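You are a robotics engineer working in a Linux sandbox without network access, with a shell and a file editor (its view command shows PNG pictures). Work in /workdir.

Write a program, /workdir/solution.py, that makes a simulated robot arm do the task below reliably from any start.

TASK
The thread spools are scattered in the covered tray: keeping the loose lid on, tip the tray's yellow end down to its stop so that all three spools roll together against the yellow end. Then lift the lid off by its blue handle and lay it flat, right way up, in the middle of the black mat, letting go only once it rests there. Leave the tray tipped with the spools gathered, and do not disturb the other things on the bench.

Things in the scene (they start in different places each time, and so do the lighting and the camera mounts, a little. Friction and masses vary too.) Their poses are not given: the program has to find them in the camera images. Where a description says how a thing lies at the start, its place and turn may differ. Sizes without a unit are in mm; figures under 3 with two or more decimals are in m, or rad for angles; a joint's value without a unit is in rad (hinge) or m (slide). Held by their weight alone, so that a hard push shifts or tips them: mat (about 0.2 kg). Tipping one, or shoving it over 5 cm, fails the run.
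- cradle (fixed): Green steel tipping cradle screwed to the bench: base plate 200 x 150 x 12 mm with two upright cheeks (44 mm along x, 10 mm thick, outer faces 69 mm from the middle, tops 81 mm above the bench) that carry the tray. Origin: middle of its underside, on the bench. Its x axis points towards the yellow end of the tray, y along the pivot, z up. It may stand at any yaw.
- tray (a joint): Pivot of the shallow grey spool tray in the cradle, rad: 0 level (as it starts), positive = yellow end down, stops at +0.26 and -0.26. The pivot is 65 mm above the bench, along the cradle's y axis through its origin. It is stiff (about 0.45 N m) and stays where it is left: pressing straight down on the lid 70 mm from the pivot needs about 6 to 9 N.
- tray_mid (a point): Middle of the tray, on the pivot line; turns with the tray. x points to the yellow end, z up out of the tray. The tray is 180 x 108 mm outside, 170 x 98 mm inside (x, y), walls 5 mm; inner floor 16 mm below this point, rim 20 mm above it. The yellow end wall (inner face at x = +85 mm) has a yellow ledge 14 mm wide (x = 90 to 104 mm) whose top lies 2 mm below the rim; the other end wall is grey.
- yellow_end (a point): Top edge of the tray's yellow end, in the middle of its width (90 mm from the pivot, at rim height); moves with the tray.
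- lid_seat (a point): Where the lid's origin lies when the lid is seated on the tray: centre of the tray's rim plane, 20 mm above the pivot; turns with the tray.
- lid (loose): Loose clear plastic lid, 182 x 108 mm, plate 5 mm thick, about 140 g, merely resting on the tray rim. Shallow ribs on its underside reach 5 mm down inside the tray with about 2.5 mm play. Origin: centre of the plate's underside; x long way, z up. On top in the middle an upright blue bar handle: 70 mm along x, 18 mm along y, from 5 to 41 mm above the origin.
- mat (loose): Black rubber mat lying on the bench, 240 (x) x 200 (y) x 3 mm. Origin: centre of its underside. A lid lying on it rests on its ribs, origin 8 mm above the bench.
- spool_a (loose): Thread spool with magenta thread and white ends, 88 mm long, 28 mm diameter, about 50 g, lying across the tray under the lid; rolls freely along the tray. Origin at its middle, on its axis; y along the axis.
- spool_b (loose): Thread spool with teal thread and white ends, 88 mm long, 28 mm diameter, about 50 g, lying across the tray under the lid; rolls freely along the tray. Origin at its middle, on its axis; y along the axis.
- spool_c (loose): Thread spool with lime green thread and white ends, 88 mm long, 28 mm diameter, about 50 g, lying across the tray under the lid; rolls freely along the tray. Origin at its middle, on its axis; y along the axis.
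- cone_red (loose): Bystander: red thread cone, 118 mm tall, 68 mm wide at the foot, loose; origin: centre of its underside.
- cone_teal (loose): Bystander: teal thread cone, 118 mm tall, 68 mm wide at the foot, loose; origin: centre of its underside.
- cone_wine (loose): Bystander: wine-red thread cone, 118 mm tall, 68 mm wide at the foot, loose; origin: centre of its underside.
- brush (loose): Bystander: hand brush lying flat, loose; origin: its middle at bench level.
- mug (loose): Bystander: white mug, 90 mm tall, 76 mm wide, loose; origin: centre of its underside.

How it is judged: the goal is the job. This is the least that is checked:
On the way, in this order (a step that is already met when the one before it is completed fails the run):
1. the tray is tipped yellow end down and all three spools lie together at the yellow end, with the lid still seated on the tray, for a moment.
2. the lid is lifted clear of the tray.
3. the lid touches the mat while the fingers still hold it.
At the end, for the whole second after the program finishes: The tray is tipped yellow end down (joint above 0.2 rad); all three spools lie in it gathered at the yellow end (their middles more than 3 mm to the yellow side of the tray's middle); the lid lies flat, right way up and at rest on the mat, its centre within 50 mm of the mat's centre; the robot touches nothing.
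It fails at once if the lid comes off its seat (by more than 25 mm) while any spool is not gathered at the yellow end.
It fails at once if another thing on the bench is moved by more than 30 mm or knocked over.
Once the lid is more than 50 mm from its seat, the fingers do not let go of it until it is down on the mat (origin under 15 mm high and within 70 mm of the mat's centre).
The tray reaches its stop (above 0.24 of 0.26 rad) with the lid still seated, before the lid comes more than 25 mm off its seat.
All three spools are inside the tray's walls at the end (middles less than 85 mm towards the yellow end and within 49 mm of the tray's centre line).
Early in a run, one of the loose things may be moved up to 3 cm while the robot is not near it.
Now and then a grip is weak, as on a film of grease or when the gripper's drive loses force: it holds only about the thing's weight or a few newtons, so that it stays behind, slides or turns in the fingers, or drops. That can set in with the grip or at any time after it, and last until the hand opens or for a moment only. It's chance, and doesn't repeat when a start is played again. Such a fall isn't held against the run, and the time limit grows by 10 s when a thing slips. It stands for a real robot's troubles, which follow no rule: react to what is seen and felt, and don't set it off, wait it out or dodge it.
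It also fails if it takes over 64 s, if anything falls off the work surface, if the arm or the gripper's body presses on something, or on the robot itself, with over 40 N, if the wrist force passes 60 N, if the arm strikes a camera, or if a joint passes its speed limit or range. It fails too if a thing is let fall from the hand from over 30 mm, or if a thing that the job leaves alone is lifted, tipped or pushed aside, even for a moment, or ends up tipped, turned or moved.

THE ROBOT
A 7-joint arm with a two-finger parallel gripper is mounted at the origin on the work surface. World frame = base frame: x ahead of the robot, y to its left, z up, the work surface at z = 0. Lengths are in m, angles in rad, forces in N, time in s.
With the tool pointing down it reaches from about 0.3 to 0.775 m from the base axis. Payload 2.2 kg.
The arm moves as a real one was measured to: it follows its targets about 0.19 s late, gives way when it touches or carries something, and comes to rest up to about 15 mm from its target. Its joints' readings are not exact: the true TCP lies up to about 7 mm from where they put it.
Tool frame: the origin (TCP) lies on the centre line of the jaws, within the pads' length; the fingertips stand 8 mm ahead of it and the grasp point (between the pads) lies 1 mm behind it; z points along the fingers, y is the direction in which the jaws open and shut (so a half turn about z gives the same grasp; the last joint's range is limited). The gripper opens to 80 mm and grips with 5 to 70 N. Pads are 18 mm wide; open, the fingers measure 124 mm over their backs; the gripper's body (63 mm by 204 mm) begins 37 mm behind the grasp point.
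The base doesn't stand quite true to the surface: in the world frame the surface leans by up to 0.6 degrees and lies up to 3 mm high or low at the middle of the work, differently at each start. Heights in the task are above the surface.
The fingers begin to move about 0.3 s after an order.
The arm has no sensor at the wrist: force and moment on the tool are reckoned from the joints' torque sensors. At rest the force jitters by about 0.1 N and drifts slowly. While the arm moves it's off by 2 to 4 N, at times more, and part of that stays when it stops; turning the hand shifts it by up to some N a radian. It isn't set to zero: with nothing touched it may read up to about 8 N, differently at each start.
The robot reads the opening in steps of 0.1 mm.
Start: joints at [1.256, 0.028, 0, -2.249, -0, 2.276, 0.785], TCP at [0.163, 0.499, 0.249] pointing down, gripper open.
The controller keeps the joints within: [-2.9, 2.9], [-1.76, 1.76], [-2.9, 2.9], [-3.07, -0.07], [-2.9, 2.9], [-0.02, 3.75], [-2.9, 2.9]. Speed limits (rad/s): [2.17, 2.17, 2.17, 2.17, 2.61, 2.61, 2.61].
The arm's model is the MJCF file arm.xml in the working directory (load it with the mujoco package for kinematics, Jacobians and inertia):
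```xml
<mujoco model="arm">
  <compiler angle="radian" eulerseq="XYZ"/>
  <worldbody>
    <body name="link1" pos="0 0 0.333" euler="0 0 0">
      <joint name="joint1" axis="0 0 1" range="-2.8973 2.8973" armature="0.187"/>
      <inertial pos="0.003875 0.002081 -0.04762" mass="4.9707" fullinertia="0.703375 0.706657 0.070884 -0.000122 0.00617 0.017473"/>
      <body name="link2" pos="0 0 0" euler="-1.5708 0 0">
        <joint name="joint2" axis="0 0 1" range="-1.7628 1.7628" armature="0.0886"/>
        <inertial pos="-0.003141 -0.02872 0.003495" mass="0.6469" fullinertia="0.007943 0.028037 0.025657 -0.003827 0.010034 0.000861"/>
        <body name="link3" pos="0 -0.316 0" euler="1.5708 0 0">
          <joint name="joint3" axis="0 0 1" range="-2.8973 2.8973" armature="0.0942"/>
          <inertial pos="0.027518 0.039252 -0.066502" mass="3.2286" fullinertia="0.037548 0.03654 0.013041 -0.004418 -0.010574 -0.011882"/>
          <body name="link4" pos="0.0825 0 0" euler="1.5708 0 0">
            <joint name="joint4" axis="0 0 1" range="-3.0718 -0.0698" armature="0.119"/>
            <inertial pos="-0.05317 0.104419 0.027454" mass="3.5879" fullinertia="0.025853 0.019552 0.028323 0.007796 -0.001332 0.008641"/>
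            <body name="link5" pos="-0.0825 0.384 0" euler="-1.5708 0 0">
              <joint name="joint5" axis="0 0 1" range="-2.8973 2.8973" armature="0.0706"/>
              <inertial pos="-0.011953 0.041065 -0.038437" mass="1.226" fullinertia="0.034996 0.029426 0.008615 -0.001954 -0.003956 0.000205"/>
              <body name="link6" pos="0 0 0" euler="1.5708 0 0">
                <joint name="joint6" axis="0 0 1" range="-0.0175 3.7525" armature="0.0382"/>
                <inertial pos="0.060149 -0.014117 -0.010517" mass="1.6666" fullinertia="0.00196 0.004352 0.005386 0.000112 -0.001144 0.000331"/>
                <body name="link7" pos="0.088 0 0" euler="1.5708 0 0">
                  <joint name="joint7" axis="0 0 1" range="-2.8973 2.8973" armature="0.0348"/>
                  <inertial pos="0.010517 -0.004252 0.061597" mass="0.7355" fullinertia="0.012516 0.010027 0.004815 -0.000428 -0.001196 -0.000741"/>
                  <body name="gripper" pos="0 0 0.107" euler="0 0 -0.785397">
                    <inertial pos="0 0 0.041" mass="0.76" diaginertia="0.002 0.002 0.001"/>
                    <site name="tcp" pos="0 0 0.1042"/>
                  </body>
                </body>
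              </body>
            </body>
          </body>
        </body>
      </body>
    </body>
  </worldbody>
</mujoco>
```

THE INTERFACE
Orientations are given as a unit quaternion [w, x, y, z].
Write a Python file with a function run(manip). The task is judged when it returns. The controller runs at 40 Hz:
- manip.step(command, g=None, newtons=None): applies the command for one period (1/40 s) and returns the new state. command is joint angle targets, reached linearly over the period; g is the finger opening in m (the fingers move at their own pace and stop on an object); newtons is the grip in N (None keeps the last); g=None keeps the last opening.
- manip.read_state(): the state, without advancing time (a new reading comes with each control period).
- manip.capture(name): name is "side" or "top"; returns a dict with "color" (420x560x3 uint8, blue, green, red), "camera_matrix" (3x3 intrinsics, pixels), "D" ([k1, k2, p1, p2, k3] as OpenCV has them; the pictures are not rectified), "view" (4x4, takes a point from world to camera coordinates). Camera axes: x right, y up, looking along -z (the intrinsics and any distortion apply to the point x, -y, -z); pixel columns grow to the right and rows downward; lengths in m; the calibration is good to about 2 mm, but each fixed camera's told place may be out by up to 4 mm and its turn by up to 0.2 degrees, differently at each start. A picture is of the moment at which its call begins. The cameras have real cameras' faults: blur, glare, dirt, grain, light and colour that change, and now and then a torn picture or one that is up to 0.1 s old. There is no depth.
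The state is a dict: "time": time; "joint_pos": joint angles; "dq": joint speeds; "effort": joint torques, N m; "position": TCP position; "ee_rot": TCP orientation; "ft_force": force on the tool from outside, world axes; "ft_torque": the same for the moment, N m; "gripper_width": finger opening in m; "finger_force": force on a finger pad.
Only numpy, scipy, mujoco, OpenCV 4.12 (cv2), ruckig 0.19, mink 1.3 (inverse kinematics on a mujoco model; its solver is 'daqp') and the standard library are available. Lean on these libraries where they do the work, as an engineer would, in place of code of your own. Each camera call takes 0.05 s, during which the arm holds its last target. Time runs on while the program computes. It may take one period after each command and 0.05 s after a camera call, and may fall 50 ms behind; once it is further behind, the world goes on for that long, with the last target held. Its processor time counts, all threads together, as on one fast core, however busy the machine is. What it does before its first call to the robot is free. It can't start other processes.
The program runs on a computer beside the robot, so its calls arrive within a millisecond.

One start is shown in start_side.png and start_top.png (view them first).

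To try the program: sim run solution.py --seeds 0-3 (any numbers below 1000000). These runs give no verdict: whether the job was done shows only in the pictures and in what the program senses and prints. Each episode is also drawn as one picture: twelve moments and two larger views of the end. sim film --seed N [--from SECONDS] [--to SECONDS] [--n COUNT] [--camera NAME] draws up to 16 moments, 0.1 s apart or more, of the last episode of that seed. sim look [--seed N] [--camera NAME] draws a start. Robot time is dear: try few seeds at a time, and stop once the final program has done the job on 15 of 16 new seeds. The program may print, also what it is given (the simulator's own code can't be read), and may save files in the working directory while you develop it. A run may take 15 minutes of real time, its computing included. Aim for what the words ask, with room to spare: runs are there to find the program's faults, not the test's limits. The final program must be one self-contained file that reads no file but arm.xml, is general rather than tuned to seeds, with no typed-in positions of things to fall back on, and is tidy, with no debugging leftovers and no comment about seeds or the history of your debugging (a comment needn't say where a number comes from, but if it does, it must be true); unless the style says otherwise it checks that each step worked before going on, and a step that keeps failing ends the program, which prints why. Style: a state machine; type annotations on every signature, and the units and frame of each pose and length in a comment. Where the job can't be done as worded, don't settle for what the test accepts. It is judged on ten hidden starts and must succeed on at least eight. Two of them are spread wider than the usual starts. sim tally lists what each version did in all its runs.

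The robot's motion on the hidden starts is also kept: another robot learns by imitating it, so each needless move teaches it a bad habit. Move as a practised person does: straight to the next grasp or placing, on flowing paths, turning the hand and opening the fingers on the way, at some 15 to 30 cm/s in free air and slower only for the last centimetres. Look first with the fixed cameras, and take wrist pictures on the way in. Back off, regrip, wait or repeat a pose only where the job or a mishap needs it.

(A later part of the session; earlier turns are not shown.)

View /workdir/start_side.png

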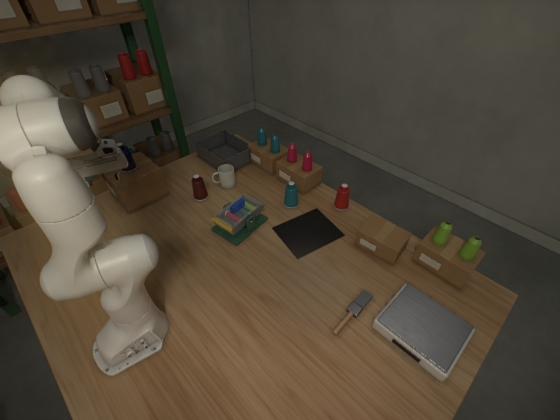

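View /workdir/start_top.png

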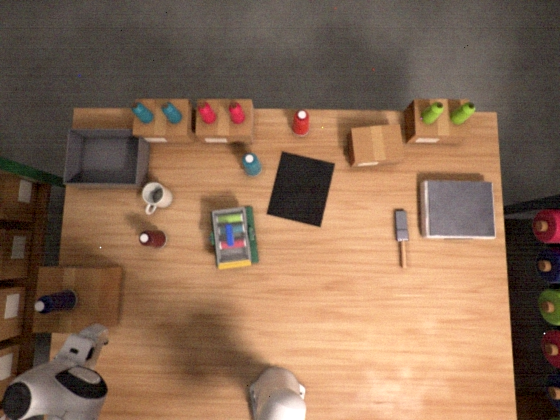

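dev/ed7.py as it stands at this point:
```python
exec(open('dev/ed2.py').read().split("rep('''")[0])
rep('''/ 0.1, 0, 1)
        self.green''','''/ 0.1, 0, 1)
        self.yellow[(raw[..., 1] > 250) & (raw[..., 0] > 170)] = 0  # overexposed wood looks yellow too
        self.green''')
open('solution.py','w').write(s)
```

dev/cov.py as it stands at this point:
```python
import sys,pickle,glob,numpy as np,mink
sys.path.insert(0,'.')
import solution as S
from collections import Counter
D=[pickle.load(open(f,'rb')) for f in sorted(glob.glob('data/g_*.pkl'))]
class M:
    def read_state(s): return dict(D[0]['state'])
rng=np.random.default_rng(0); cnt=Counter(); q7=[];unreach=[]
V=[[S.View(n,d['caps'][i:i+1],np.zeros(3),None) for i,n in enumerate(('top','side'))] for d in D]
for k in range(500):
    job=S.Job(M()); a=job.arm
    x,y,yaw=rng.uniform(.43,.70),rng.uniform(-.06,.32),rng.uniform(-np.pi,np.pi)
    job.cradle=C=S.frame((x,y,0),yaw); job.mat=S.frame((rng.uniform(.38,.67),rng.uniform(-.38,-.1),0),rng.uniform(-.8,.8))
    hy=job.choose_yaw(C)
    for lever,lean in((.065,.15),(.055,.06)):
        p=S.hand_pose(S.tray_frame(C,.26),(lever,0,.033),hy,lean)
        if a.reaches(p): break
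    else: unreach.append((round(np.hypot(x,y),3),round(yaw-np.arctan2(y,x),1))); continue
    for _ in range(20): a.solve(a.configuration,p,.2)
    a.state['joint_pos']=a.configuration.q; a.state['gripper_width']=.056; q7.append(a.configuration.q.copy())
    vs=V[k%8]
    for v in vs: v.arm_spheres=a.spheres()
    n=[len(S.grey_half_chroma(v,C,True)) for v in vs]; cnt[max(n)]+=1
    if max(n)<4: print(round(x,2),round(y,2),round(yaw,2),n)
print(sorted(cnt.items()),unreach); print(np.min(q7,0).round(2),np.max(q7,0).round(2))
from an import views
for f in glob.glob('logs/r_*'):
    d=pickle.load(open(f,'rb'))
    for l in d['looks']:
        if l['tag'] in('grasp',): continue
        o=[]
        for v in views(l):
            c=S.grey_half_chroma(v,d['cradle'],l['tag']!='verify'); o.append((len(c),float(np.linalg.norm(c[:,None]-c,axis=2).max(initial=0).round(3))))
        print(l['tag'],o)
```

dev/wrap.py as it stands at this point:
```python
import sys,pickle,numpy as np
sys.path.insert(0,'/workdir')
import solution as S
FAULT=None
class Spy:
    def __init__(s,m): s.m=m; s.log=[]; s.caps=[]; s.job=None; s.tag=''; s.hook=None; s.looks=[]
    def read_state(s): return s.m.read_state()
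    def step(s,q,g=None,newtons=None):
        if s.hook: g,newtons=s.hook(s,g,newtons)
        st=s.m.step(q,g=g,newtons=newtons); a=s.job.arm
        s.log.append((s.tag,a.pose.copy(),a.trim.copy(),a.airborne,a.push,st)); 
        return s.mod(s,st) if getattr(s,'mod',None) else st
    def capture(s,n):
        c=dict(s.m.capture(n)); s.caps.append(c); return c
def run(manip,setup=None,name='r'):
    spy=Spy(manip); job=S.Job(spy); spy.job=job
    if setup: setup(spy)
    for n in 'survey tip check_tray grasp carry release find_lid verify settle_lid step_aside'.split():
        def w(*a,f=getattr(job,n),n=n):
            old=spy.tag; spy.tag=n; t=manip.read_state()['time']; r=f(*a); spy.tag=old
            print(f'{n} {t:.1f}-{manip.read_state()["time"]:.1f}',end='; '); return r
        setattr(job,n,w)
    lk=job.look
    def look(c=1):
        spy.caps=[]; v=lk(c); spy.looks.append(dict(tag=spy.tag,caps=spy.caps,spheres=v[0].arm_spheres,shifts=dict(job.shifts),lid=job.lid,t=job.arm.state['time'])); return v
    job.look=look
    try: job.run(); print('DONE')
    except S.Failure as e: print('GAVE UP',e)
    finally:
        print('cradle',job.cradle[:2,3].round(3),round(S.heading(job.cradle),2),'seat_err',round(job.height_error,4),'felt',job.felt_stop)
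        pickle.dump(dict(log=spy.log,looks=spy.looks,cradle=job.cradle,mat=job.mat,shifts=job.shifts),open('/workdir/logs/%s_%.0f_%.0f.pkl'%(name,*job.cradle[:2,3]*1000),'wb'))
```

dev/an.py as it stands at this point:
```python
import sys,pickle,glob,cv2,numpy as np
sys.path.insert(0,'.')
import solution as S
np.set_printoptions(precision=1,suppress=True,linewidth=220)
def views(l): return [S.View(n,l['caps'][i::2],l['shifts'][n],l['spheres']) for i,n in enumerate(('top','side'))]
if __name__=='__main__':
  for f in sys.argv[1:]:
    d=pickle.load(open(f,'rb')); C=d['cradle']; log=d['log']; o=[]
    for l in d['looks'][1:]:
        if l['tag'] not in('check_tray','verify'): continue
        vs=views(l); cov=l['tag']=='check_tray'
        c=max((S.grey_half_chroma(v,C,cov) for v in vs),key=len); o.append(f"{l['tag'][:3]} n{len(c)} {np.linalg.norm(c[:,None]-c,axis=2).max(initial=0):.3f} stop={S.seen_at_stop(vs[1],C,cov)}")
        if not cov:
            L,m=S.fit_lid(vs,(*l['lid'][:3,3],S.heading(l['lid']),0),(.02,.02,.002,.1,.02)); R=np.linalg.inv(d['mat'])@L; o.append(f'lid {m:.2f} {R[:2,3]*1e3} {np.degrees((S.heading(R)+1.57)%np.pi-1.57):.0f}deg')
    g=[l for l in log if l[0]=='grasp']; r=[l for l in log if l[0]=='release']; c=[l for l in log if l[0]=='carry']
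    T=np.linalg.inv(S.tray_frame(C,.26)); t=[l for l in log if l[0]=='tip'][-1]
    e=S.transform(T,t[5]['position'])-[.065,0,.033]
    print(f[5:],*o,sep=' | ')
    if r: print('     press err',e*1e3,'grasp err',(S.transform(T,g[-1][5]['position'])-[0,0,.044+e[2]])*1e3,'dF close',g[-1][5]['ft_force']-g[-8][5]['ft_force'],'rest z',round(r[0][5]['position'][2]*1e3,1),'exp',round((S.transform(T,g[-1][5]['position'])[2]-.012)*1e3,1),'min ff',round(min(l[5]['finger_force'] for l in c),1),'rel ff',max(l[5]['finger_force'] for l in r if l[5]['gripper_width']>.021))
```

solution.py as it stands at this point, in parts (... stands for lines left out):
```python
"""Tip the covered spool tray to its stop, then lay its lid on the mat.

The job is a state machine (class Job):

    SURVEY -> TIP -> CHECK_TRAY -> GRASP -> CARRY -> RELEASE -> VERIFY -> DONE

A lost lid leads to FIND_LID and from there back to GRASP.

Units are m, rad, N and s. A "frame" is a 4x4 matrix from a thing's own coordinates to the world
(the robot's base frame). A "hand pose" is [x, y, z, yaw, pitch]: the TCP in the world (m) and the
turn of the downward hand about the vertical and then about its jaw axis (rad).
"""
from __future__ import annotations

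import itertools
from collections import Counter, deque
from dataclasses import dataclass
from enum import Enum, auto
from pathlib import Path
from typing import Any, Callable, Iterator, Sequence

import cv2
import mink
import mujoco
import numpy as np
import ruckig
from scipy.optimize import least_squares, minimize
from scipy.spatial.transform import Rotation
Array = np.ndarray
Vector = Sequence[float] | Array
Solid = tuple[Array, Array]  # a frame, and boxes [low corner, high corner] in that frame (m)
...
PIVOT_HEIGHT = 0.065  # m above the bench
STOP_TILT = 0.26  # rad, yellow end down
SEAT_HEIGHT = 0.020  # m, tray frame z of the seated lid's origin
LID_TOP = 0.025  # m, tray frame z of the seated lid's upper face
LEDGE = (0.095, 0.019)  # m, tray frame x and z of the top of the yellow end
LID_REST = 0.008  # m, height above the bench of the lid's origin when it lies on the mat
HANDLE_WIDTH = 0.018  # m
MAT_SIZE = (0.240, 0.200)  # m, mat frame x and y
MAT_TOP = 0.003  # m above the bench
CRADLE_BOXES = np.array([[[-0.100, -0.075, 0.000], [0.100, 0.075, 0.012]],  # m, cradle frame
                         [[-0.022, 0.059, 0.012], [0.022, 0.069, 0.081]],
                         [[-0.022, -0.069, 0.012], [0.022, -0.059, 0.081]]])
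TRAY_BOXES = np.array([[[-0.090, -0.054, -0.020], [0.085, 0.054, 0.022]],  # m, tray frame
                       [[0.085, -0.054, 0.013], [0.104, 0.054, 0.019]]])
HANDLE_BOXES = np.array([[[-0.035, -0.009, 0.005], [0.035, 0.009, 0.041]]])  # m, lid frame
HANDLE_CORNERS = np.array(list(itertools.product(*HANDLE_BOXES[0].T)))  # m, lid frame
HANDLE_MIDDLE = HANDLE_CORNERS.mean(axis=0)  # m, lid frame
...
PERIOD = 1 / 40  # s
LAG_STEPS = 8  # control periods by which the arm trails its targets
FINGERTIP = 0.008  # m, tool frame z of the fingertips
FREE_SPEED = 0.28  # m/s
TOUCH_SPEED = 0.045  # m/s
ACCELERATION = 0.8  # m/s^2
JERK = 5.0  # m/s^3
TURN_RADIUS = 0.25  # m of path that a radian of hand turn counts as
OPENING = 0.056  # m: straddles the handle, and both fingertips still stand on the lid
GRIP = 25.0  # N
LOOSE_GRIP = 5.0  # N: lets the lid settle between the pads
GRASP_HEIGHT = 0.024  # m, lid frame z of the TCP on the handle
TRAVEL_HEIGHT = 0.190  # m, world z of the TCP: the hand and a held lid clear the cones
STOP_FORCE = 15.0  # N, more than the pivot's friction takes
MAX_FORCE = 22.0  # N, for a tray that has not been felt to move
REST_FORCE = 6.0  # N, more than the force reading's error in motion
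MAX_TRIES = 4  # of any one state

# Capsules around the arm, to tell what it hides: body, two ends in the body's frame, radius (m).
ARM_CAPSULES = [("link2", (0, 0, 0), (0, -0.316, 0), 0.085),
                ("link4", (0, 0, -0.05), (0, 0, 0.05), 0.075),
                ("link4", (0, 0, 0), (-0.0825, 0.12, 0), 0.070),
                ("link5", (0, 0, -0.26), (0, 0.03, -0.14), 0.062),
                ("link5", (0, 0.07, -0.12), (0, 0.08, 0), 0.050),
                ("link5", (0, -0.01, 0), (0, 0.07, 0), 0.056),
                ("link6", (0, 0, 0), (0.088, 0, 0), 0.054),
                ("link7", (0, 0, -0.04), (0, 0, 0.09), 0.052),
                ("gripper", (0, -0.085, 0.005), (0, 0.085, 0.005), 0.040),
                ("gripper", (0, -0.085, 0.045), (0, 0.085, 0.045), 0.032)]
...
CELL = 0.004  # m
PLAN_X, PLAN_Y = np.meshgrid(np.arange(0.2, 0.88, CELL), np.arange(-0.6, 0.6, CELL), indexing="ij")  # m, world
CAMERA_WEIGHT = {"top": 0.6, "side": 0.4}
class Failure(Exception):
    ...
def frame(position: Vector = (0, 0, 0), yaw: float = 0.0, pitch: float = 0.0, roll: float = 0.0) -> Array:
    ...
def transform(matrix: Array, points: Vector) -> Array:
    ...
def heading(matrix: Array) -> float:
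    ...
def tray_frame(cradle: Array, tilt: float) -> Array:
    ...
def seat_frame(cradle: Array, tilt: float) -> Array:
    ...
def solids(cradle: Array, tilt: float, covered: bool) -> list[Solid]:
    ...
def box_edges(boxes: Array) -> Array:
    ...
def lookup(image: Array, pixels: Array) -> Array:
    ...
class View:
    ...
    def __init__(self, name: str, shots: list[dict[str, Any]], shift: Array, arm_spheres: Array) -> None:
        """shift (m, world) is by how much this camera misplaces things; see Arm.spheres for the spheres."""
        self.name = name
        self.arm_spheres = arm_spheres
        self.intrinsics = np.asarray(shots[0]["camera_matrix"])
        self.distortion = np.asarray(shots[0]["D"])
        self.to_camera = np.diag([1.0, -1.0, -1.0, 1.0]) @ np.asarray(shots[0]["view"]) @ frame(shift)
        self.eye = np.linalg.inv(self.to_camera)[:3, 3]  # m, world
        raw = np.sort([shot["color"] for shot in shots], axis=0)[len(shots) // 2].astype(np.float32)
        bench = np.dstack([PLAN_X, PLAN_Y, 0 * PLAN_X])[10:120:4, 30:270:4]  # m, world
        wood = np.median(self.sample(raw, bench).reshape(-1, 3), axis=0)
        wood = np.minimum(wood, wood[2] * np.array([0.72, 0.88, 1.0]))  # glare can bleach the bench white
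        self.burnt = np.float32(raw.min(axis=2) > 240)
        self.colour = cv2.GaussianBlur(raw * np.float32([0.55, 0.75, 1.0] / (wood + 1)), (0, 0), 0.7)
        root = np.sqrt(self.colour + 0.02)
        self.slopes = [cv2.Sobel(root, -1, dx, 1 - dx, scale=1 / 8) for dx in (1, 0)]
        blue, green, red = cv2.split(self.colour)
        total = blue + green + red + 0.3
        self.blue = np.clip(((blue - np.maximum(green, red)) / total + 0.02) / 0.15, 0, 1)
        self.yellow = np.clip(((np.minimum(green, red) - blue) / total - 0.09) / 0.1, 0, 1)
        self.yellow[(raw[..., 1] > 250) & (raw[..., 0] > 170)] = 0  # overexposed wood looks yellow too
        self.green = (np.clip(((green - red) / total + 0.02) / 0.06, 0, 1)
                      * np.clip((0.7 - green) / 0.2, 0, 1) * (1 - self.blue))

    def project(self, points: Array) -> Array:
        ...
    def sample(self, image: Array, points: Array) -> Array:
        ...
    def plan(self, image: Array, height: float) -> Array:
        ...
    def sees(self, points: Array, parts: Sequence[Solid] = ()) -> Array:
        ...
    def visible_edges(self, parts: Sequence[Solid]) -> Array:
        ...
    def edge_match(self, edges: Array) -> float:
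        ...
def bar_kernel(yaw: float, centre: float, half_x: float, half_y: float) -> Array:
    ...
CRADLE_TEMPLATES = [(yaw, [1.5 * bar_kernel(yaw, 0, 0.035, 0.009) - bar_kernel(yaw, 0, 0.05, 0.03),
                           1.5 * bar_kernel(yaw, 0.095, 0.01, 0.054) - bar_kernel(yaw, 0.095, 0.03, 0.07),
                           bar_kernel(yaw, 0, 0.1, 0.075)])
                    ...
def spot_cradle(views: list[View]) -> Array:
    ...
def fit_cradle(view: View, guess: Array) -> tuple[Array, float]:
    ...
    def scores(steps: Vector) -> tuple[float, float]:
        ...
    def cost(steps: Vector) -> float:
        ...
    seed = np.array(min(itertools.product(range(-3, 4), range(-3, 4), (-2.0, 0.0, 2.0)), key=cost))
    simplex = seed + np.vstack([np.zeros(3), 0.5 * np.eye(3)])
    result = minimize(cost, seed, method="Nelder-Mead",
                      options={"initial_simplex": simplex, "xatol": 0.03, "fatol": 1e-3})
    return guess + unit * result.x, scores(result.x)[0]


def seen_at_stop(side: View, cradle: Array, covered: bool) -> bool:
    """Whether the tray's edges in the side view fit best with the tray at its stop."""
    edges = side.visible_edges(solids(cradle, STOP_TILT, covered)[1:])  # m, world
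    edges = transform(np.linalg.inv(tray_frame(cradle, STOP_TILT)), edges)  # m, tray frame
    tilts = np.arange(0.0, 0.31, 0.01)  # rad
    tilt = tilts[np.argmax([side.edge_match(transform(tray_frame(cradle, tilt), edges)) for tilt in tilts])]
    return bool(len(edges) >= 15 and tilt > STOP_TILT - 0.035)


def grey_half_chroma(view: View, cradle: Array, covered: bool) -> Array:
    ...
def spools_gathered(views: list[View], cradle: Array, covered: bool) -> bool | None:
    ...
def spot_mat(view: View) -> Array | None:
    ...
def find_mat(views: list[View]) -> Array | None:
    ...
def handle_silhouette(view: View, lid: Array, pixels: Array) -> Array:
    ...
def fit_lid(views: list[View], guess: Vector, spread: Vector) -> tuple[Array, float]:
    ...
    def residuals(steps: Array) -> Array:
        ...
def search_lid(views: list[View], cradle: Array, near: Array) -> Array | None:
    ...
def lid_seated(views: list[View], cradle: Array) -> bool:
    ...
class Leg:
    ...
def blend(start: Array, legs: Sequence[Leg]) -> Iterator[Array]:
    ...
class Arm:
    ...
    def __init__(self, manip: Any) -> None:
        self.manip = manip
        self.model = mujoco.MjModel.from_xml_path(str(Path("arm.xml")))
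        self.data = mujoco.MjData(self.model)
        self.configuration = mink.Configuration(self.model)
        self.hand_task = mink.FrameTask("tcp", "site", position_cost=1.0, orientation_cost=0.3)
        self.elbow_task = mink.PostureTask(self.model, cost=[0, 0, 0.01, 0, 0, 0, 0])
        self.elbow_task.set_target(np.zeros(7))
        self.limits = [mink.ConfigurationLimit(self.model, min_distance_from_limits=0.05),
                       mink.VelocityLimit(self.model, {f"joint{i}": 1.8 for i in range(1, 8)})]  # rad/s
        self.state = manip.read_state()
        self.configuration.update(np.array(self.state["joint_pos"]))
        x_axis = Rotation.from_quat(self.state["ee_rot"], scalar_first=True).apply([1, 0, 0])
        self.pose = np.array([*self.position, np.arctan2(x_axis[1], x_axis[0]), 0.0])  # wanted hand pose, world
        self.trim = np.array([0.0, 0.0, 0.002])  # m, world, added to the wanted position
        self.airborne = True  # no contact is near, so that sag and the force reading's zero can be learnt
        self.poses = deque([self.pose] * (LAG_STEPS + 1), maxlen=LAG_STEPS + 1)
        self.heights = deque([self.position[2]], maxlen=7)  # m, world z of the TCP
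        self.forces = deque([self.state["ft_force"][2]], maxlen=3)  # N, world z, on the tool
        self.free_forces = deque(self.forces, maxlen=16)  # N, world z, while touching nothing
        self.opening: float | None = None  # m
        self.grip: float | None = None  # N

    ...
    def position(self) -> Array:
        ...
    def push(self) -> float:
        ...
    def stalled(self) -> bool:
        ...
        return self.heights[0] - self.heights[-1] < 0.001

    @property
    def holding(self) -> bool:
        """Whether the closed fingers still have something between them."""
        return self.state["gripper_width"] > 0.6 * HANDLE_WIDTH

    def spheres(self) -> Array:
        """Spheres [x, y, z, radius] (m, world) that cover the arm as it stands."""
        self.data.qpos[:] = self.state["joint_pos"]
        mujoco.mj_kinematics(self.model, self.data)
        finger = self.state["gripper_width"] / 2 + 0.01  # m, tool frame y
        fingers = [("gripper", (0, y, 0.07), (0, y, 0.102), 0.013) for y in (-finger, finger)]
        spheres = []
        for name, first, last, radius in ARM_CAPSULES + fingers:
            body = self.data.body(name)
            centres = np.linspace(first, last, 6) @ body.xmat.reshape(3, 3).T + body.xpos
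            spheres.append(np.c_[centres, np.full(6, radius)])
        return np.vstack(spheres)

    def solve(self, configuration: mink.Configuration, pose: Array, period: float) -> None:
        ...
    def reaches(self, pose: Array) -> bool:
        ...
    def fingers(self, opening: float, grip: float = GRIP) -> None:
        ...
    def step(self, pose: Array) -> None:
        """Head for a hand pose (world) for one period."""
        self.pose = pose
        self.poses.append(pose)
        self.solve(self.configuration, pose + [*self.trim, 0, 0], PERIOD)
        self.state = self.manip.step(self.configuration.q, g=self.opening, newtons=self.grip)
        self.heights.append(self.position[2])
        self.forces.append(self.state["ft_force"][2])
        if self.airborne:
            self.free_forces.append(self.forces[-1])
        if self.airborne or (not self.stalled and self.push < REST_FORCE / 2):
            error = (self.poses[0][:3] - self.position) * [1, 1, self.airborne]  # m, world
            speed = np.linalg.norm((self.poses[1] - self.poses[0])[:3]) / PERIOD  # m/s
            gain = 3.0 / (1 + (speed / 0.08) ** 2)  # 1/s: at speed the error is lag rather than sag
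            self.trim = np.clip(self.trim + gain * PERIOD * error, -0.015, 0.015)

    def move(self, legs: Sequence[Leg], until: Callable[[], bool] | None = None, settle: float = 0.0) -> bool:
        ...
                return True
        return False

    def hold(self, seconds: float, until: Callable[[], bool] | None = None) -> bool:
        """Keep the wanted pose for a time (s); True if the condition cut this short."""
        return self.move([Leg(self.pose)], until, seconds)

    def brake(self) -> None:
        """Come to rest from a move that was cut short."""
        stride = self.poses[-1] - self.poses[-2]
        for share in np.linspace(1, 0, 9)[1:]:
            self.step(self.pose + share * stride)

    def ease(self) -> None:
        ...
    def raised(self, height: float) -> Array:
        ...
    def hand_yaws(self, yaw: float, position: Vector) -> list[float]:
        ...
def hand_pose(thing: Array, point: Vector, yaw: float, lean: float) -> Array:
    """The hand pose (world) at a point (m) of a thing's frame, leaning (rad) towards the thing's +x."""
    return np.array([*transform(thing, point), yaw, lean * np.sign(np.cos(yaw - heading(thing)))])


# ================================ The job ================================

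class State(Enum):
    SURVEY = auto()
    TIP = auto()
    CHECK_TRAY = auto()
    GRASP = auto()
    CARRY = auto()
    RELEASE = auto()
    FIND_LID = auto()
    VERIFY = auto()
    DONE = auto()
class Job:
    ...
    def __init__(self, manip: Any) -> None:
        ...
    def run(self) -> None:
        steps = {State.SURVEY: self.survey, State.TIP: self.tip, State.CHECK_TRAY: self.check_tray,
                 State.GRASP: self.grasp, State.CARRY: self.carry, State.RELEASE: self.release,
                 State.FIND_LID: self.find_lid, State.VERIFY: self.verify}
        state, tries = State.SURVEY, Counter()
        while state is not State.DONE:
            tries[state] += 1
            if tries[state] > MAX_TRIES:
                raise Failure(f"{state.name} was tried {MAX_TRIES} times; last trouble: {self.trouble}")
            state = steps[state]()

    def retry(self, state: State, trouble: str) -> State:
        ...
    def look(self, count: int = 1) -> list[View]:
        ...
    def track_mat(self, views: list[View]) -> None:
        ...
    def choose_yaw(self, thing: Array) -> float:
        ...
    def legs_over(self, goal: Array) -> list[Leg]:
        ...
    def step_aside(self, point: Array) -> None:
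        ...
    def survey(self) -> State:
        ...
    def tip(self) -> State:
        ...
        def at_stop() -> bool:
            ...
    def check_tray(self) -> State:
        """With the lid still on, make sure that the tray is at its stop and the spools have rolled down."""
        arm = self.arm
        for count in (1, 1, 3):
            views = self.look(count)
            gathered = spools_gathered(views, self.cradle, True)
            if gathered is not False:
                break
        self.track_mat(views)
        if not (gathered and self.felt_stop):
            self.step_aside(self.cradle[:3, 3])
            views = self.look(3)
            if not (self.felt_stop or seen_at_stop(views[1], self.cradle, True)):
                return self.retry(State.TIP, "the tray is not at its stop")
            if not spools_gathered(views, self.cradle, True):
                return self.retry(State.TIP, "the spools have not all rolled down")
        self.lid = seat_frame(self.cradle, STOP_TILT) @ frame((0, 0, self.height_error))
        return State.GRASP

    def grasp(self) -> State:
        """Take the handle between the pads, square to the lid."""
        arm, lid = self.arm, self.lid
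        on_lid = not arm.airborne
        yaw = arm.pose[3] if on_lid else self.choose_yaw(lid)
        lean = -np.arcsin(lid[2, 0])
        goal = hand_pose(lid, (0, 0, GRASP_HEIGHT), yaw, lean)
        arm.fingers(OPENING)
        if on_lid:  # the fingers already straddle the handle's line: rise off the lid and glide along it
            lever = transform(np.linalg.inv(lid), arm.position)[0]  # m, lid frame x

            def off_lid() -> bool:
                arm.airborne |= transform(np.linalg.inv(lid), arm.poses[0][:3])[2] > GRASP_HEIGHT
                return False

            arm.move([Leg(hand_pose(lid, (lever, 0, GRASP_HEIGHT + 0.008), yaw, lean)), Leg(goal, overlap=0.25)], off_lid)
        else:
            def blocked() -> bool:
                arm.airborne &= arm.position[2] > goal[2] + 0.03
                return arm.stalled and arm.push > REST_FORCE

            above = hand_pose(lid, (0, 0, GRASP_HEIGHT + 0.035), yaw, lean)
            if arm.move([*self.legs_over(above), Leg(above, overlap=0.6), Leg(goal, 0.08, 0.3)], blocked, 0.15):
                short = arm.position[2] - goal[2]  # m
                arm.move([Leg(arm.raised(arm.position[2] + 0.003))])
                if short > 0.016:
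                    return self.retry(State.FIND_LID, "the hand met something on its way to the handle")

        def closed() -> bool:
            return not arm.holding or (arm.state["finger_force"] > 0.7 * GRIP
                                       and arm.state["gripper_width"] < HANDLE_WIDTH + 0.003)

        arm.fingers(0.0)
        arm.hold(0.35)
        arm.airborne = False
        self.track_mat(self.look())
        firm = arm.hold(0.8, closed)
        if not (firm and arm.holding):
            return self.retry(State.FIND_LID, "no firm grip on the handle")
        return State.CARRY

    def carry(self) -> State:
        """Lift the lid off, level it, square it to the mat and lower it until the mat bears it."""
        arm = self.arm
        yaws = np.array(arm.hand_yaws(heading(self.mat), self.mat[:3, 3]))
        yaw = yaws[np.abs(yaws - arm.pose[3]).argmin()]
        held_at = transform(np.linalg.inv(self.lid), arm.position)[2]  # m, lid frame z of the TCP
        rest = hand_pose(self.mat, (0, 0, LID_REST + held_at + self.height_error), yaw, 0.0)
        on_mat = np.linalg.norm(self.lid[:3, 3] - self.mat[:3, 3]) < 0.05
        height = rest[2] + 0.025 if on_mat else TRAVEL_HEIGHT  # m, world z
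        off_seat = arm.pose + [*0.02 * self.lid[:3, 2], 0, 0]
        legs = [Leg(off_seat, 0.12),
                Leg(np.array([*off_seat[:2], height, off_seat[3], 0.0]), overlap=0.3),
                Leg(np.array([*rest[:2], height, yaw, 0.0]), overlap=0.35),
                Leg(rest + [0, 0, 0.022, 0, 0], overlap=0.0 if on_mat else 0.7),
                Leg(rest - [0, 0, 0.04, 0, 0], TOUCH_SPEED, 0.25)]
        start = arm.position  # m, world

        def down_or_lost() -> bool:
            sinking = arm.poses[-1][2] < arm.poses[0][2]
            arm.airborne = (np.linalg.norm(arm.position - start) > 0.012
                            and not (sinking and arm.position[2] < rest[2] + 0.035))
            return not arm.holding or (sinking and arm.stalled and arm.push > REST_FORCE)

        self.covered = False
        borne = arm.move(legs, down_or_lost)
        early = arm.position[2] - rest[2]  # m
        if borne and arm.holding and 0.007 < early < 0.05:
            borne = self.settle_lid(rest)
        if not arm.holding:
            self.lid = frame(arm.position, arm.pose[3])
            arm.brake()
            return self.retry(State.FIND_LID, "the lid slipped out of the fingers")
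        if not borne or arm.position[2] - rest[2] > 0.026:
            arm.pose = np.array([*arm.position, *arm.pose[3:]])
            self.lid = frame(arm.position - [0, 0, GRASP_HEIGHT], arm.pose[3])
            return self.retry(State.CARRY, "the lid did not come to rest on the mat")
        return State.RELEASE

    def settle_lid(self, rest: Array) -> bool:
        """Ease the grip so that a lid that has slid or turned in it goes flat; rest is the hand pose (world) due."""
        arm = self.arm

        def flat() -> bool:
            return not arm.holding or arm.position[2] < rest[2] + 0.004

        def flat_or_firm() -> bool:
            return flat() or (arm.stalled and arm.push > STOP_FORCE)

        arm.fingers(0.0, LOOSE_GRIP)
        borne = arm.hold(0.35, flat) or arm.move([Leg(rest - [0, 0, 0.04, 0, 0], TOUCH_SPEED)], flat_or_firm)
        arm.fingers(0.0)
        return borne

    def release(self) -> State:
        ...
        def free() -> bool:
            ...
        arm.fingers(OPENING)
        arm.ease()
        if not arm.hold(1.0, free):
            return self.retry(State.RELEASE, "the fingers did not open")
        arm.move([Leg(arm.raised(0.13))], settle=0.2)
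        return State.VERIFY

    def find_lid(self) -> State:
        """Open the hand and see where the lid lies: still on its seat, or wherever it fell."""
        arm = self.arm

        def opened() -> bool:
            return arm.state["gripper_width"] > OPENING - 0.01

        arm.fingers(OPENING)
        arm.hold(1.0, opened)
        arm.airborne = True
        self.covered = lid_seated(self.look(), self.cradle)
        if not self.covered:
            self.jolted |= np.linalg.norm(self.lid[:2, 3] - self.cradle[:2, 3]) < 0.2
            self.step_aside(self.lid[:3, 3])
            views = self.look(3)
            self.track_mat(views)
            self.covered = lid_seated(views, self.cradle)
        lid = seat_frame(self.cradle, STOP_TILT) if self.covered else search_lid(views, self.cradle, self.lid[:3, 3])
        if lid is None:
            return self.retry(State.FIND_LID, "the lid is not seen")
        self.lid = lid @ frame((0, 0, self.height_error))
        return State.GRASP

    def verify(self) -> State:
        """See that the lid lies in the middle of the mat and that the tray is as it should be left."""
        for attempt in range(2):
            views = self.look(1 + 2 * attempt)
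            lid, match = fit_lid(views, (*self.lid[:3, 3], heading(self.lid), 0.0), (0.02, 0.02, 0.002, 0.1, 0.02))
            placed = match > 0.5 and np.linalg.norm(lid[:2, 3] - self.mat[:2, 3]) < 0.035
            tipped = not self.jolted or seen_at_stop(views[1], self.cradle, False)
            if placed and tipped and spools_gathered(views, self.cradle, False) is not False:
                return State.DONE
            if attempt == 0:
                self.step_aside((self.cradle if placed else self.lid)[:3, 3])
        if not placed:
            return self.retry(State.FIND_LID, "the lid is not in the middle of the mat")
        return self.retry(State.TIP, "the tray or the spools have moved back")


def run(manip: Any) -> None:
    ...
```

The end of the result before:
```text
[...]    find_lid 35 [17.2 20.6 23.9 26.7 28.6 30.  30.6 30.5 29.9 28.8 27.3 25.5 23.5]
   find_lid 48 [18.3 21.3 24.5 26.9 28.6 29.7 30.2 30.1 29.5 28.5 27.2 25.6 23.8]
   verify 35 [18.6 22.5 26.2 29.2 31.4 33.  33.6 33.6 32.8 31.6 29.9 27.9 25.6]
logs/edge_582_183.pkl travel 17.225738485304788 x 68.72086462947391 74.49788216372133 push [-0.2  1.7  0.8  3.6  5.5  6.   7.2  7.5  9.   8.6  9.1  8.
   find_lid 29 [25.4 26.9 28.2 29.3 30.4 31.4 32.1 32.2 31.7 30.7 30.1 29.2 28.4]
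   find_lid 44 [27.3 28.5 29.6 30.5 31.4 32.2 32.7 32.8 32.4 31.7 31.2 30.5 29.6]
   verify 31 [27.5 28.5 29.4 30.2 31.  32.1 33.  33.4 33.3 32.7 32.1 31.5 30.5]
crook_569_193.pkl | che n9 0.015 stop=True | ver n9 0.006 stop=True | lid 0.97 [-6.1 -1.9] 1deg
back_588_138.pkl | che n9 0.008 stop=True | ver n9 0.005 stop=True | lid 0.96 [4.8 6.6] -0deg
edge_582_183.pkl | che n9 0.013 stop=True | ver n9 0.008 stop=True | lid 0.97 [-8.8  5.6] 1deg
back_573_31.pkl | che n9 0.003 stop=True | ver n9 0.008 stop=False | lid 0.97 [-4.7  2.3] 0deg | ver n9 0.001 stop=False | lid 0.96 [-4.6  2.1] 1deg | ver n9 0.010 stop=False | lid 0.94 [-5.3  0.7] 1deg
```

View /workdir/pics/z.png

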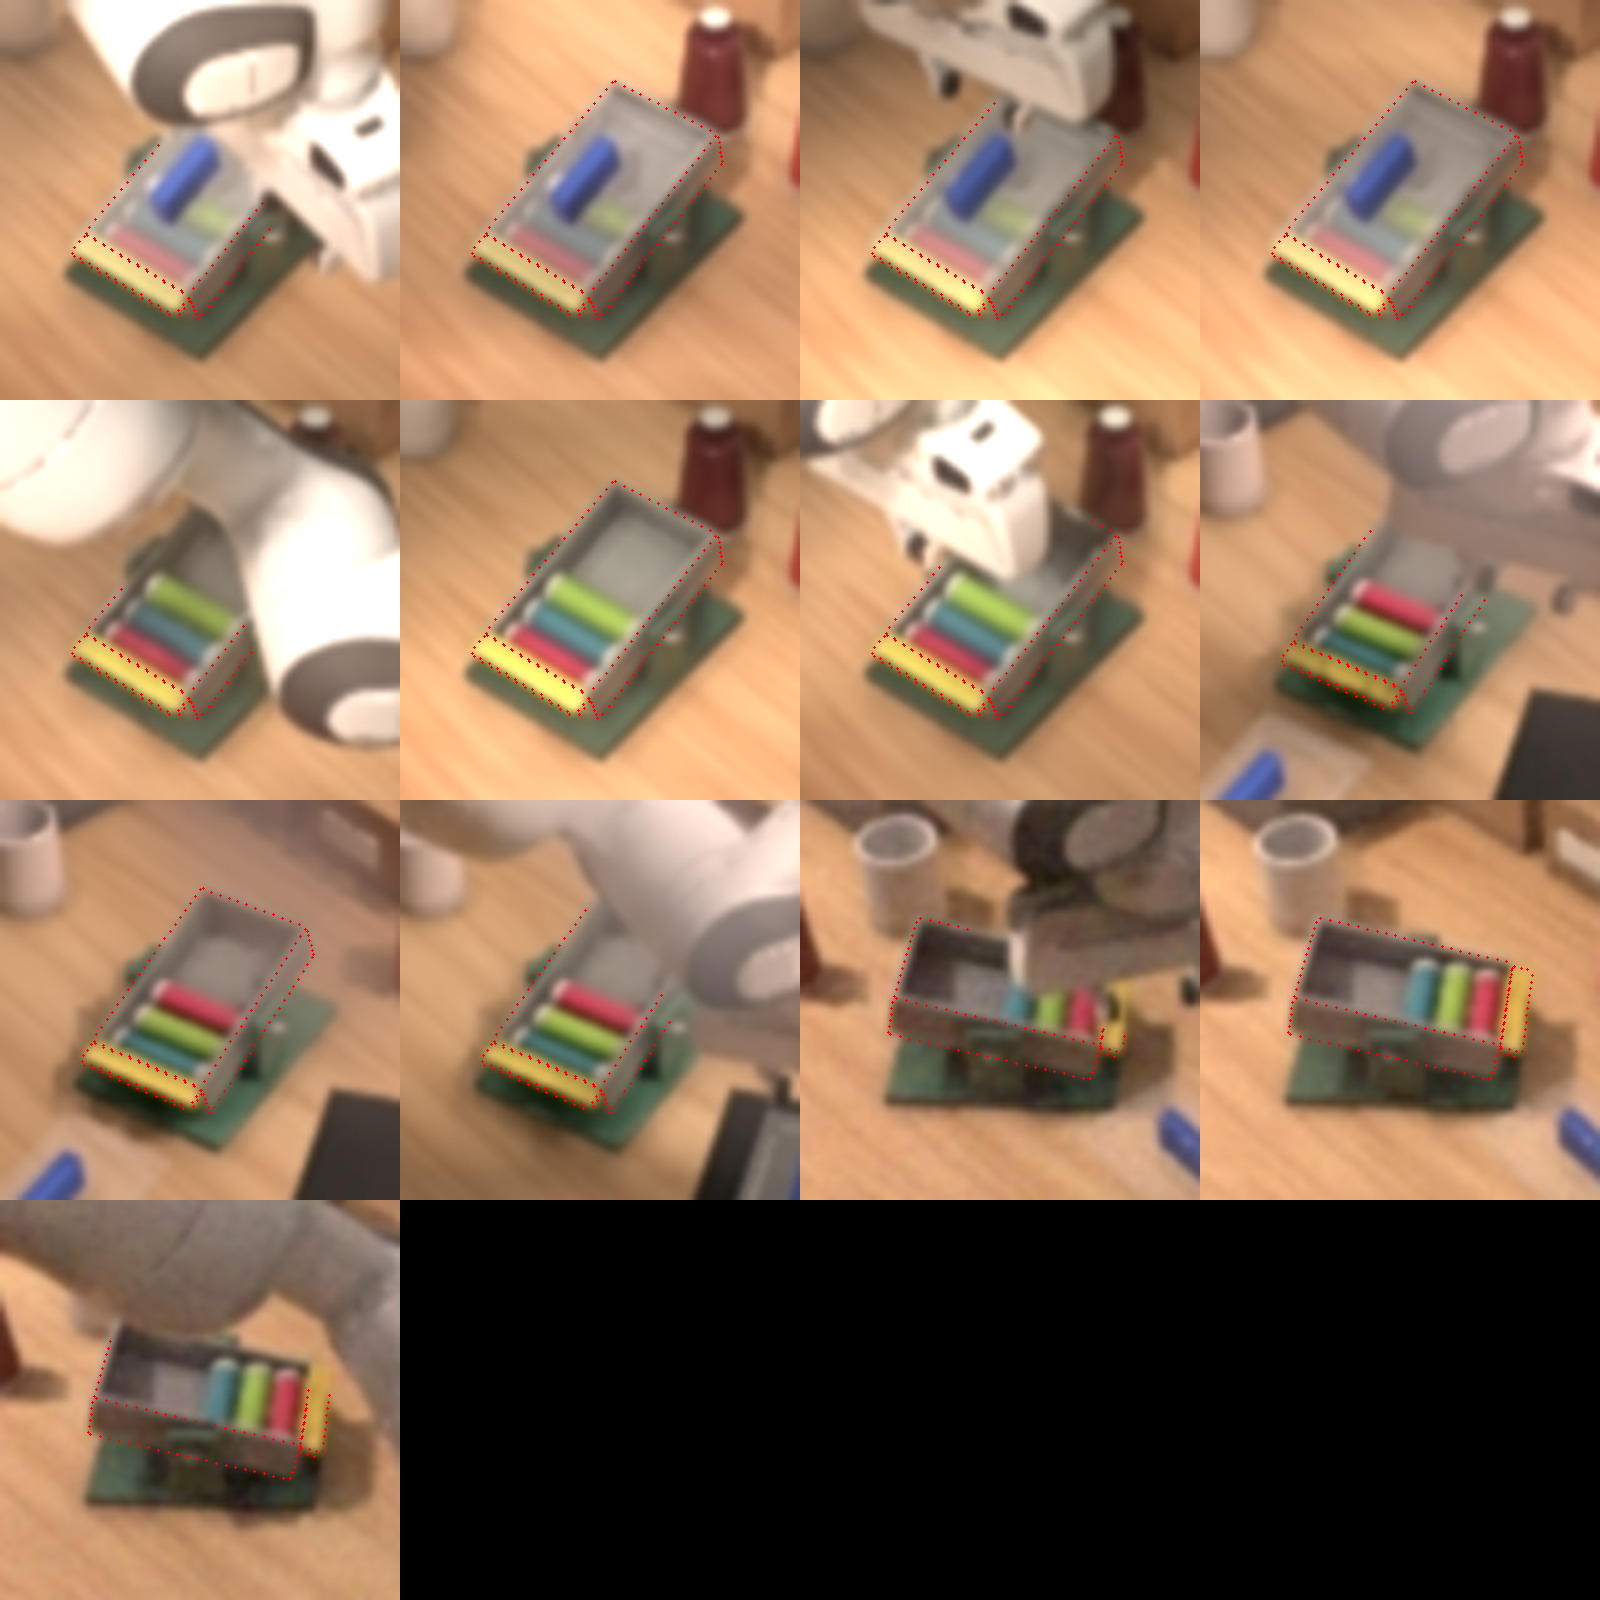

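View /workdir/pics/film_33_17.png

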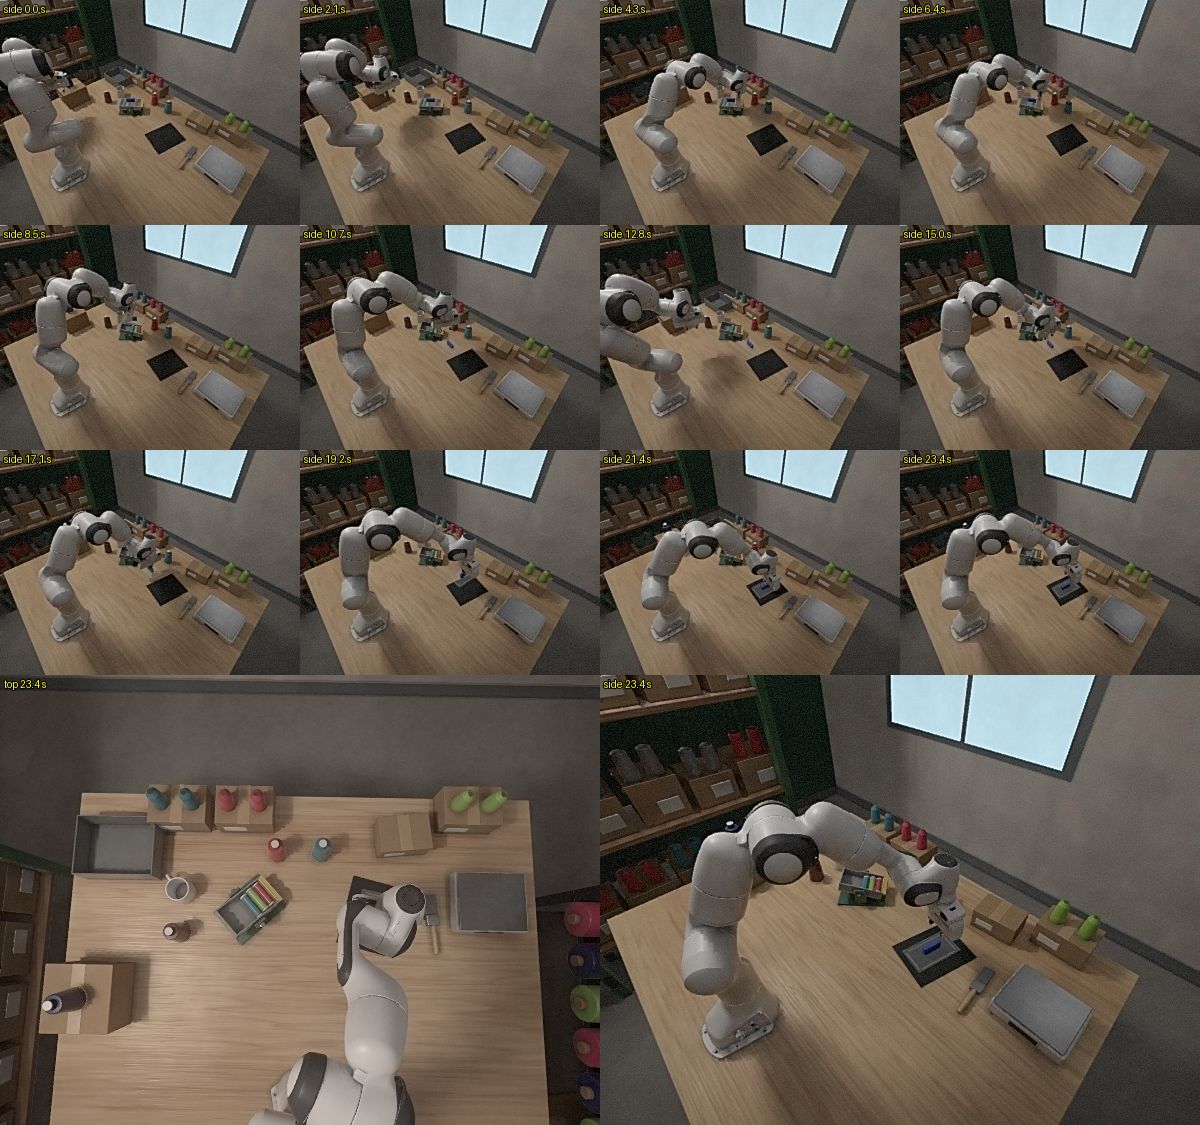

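```bash
cd /workdir; cat > dev/ed8.py <<'E'
exec(open('dev/ed2.py').read().split("rep('''")[0])
rep('''        self.yellow[(raw[..., 1] > 250) & (raw[..., 0] > 170)] = 0  # overexposed wood looks yellow too
''','')
rep("from pathlib import Path\n",""); rep('str(Path("arm.xml"))','"arm.xml"')
rep('''CHECK_TRAY -> GRASP -> CARRY -> RELEASE -> VERIFY -> DONE

A lost lid leads to FIND_LID and from there back to GRASP.''','''CHECK_TRAY -> REACH -> GRIP -> CARRY -> RELEASE -> VERIFY -> DONE

A grip that feels weak before the lid is lifted leads to REOPEN and back to GRIP; a lost lid leads
to FIND_LID and back to REACH.''')
rep("    GRASP = auto()\n","    REACH = auto()\n    GRIP = auto()\n    REOPEN = auto()\n")
rep('''                 State.GRASP: self.grasp, State.CARRY: self.carry, State.RELEASE: self.release,
                 State.FIND_LID: self.find_lid, State.VERIFY: self.verify}''','''                 State.REACH: self.reach, State.GRIP: self.grip, State.REOPEN: self.reopen,
                 State.CARRY: self.carry, State.RELEASE: self.release, State.FIND_LID: self.find_lid,
                 State.VERIFY: self.verify}''')
s=s.replace("State.GRASP","State.REACH")
import re
s=re.sub(r'(?<![._A-Z])GRIP(?= = 25|\)| \*|\n)','FIRM_GRIP',s)
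rep("MAX_TRIES = 4","MAX_TRIES = 5")
rep('''    def grasp(self) -> State:
        """Take the handle between the pads, square to the lid."""''','''    def reach(self) -> State:
        """Bring the open fingers around the handle, square to the lid."""''')
between('''
        def closed()''','''    def carry''','''        return State.GRIP

    def grip(self) -> State:
        """Close on the handle, with a last look at the mat while the fingers travel."""
        arm = self.arm

        def closed() -> bool:
            return not arm.holding or (arm.firm and arm.state["gripper_width"] < HANDLE_WIDTH + 0.003)

        arm.fingers(0.0)
        arm.hold(0.35)
        arm.airborne = False
        self.track_mat(self.look())
        if not arm.hold(0.8, closed):
            return self.retry(State.REOPEN, "the grip on the handle is not firm")
        if not arm.holding:
            return self.retry(State.FIND_LID, "the fingers closed on nothing")
        return State.CARRY

    def reopen(self) -> State:
        """Open the fingers around the resting lid's handle, for a fresh grip."""
        if not self.arm.open():
            return self.retry(State.REOPEN, "the fingers did not open")
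        return State.GRIP

''')
rep('''    def spheres(self)''','''    @property
    def firm(self) -> bool:
        """Whether the pads have lately pressed with about the force that a firm grip asks for."""
        return max(self.pad_forces) > 0.6 * FIRM_GRIP

    def spheres(self)''')
rep('''        self.opening: float''','''        self.pad_forces = deque([0.0], maxlen=3)  # N
        self.opening: float''')
rep('''        self.forces.append(self.state["ft_force"][2])
''','''        self.forces.append(self.state["ft_force"][2])
        self.pad_forces.append(self.state["finger_force"])
''')
rep('''    def brake(self)''','''    def open(self) -> bool:
        """Open the fingers where the hand is, until they are off the handle; False if they stay shut."""
        def off_handle() -> bool:
            return self.state["gripper_width"] > HANDLE_WIDTH + 0.004

        self.opening = OPENING
        return self.hold(1.0, off_handle)

    def brake(self)''')
between("        start = arm.position  # m, world","        early = arm",'''        start, start_pose = arm.position, arm.pose  # m, world; hand pose, world

        def weak_at_start() -> bool:
            return not arm.firm and np.linalg.norm(arm.position - start) < 0.003

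        def down_or_lost() -> bool:
            sinking = arm.poses[-1][2] < arm.poses[0][2]
            arm.airborne = (np.linalg.norm(arm.position - start) > 0.012
                            and not (sinking and arm.position[2] < rest[2] + 0.035))
            return not arm.holding or weak_at_start() or (sinking and arm.stalled and arm.push > REST_FORCE)

        self.covered = False
        arm.fingers(0.0)
        borne = arm.move(legs, down_or_lost)
        if arm.holding and weak_at_start():
            arm.move([Leg(start_pose)])
            return self.retry(State.REOPEN, "the grip went weak before the lid was lifted")
''')
between('''        borne = arm.hold(0.35, flat)''','''    def find_lid''','''        return arm.hold(0.35, flat) or arm.move([Leg(rest - [0, 0, 0.04, 0, 0], TOUCH_SPEED)], flat_or_firm)

    def release(self) -> State:
        """Stop pressing, open the fingers and rise clear of the handle."""
        arm = self.arm
        self.lid = frame((*arm.position[:2], LID_REST), arm.pose[3])
        arm.opening = OPENING  # the fingers start about when the pressing has stopped
        arm.ease()
        if not arm.open():
            return self.retry(State.RELEASE, "the fingers did not open")
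        arm.move([Leg(arm.raised(0.13))], settle=0.2)
        return State.VERIFY

''')
rep('''
        def opened() -> bool:
            return arm.state["gripper_width"] > OPENING - 0.01

        arm.fingers(OPENING)
        arm.hold(1.0, opened)
''','''        arm.open()
''')
between("        for attempt in range(2):","        if not placed:",'''        for count, aside in ((1, False), (3, False), (3, True)):
            if aside:
                self.step_aside((self.cradle if placed else self.lid)[:3, 3])
            views = self.look(count)
            lid, match = fit_lid(views, (*self.lid[:3, 3], heading(self.lid), 0.0), (0.02, 0.02, 0.002, 0.1, 0.02))
            placed = match > 0.5 and np.linalg.norm(lid[:2, 3] - self.mat[:2, 3]) < 0.035
            tipped = not self.jolted or seen_tipped(views[1], self.cradle, False)
            if placed and tipped and spools_gathered(views, self.cradle, False) is not False:
                return State.DONE
''')
rep("        for count, aside in","        placed = False\n        for count, aside in")
s=s.replace("seen_at_stop","seen_tipped")
rep('fit best with the tray at its stop."""','fit best near its stop; this reads to about 0.04 rad."""')
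rep("STOP_TILT - 0.035","STOP_TILT - 0.055")
open('solution.py','w').write(s)
E
python dev/ed8.py; grep -n "GRIP" solution.py | head -30
sed -i 's/check_tray grasp carry/check_tray reach grip reopen carry/' dev/wrap.py; sed -i "s/l\[0\]=='grasp'/l[0]=='grip'/; s/seen_at_stop/seen_tipped/" dev/an.py
cat > dev/cov2.py <<'E'
exec(open('dev/cov.py').read().split('for k in range')[0])
from an import views
bad=0
for k in range(300):
    job=S.Job(M()); a=job.arm
    m=S.frame((rng.uniform(.36,.68),rng.uniform(-.4,-.1),.008),rng.uniform(-.7,.7))
    ys=a.hand_yaws(S.heading(m),m[:3,3]); p=S.hand_pose(m,(0,0,.122),ys[k%len(ys)],0)
    for _ in range(25): a.solve(a.configuration,p,.2)
    a.state['joint_pos']=a.configuration.q; a.state['gripper_width']=.056
    vs=V[k%8]
    for v in vs: v.arm_spheres=a.spheres()
    n=[int(v.sees(S.transform(m,S.HANDLE_CORNERS)).sum()) for v in vs]
    if max(n)<4: bad+=1; print(m[:2,3].round(2),round(S.heading(m),2),n)
print(bad)
for f in glob.glob('logs/[remlsbc]*.pkl'):
    d=pickle.load(open(f,'rb')); m=[S.find_mat(views(l)) for l in d['looks'][:3]]
    print(f,[None if x is None else ((x-m[0])[:2,3]*1e3).round().tolist() for x in m[1:]])
E
python dev/cov2.py
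```

```text
5:    SURVEY -> TIP -> CHECK_TRAY -> REACH -> GRIP -> CARRY -> RELEASE -> VERIFY -> DONE
7:A grip that feels weak before the lid is lifted leads to REOPEN and back to GRIP; a lost lid leads
63:FIRM_GRIP = 25.0  # N
64:LOOSE_GRIP = 5.0  # N: lets the lid settle between the pads
503:        return max(self.pad_forces) > 0.6 * FIRM_GRIP
532:    def fingers(self, opening: float, grip: float = FIRM_GRIP) -> None:
605:    GRIP = auto()
631:                 State.REACH: self.reach, State.GRIP: self.grip, State.REOPEN: self.reopen,
786:        return State.GRIP
809:        return State.GRIP
866:        arm.fingers(0.0, LOOSE_GRIP)
[ 0.6 -0.2] -0.27 [2, 2]
[ 0.6 -0.2] -0.2 [0, 2]
[ 0.6 -0.2] -0.25 [0, 2]
3
logs/back_574_33.pkl [[-6.0, 27.0], [-7.0, 27.0]]
logs/r_666_144.pkl [[-25.0, 12.0], [-25.0, 12.0]]
logs/back_573_31.pkl [[-7.0, 26.0], [-8.0, 25.0]]
logs/stay_655_125.pkl [[10.0, -20.0], [9.0, -21.0]]
logs/r_610_194.pkl [[23.0, -3.0], [23.0, -4.0]]
logs/edge_485_128.pkl [[-12.0, 10.0], [-13.0, 9.0]]
logs/r_592_82.pkl [[-14.0, -7.0], [-14.0, -7.0]]
logs/back_588_138.pkl [[21.0, 17.0], [21.0, 17.0]]
logs/edge_582_183.pkl [[1.0, -16.0], [1.0, -16.0]]
logs/mid_571_116.pkl [[-5.0, -27.0], [-6.0, -26.0]]
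logs/late_580_16.pkl [[21.0, -4.0], [21.0, -4.0]]
logs/crook_569_193.pkl [[-7.0, -18.0], [-7.0, -18.0]]
logs/r_483_240.pkl [[19.0, -9.0], [18.0, -9.0]]
```

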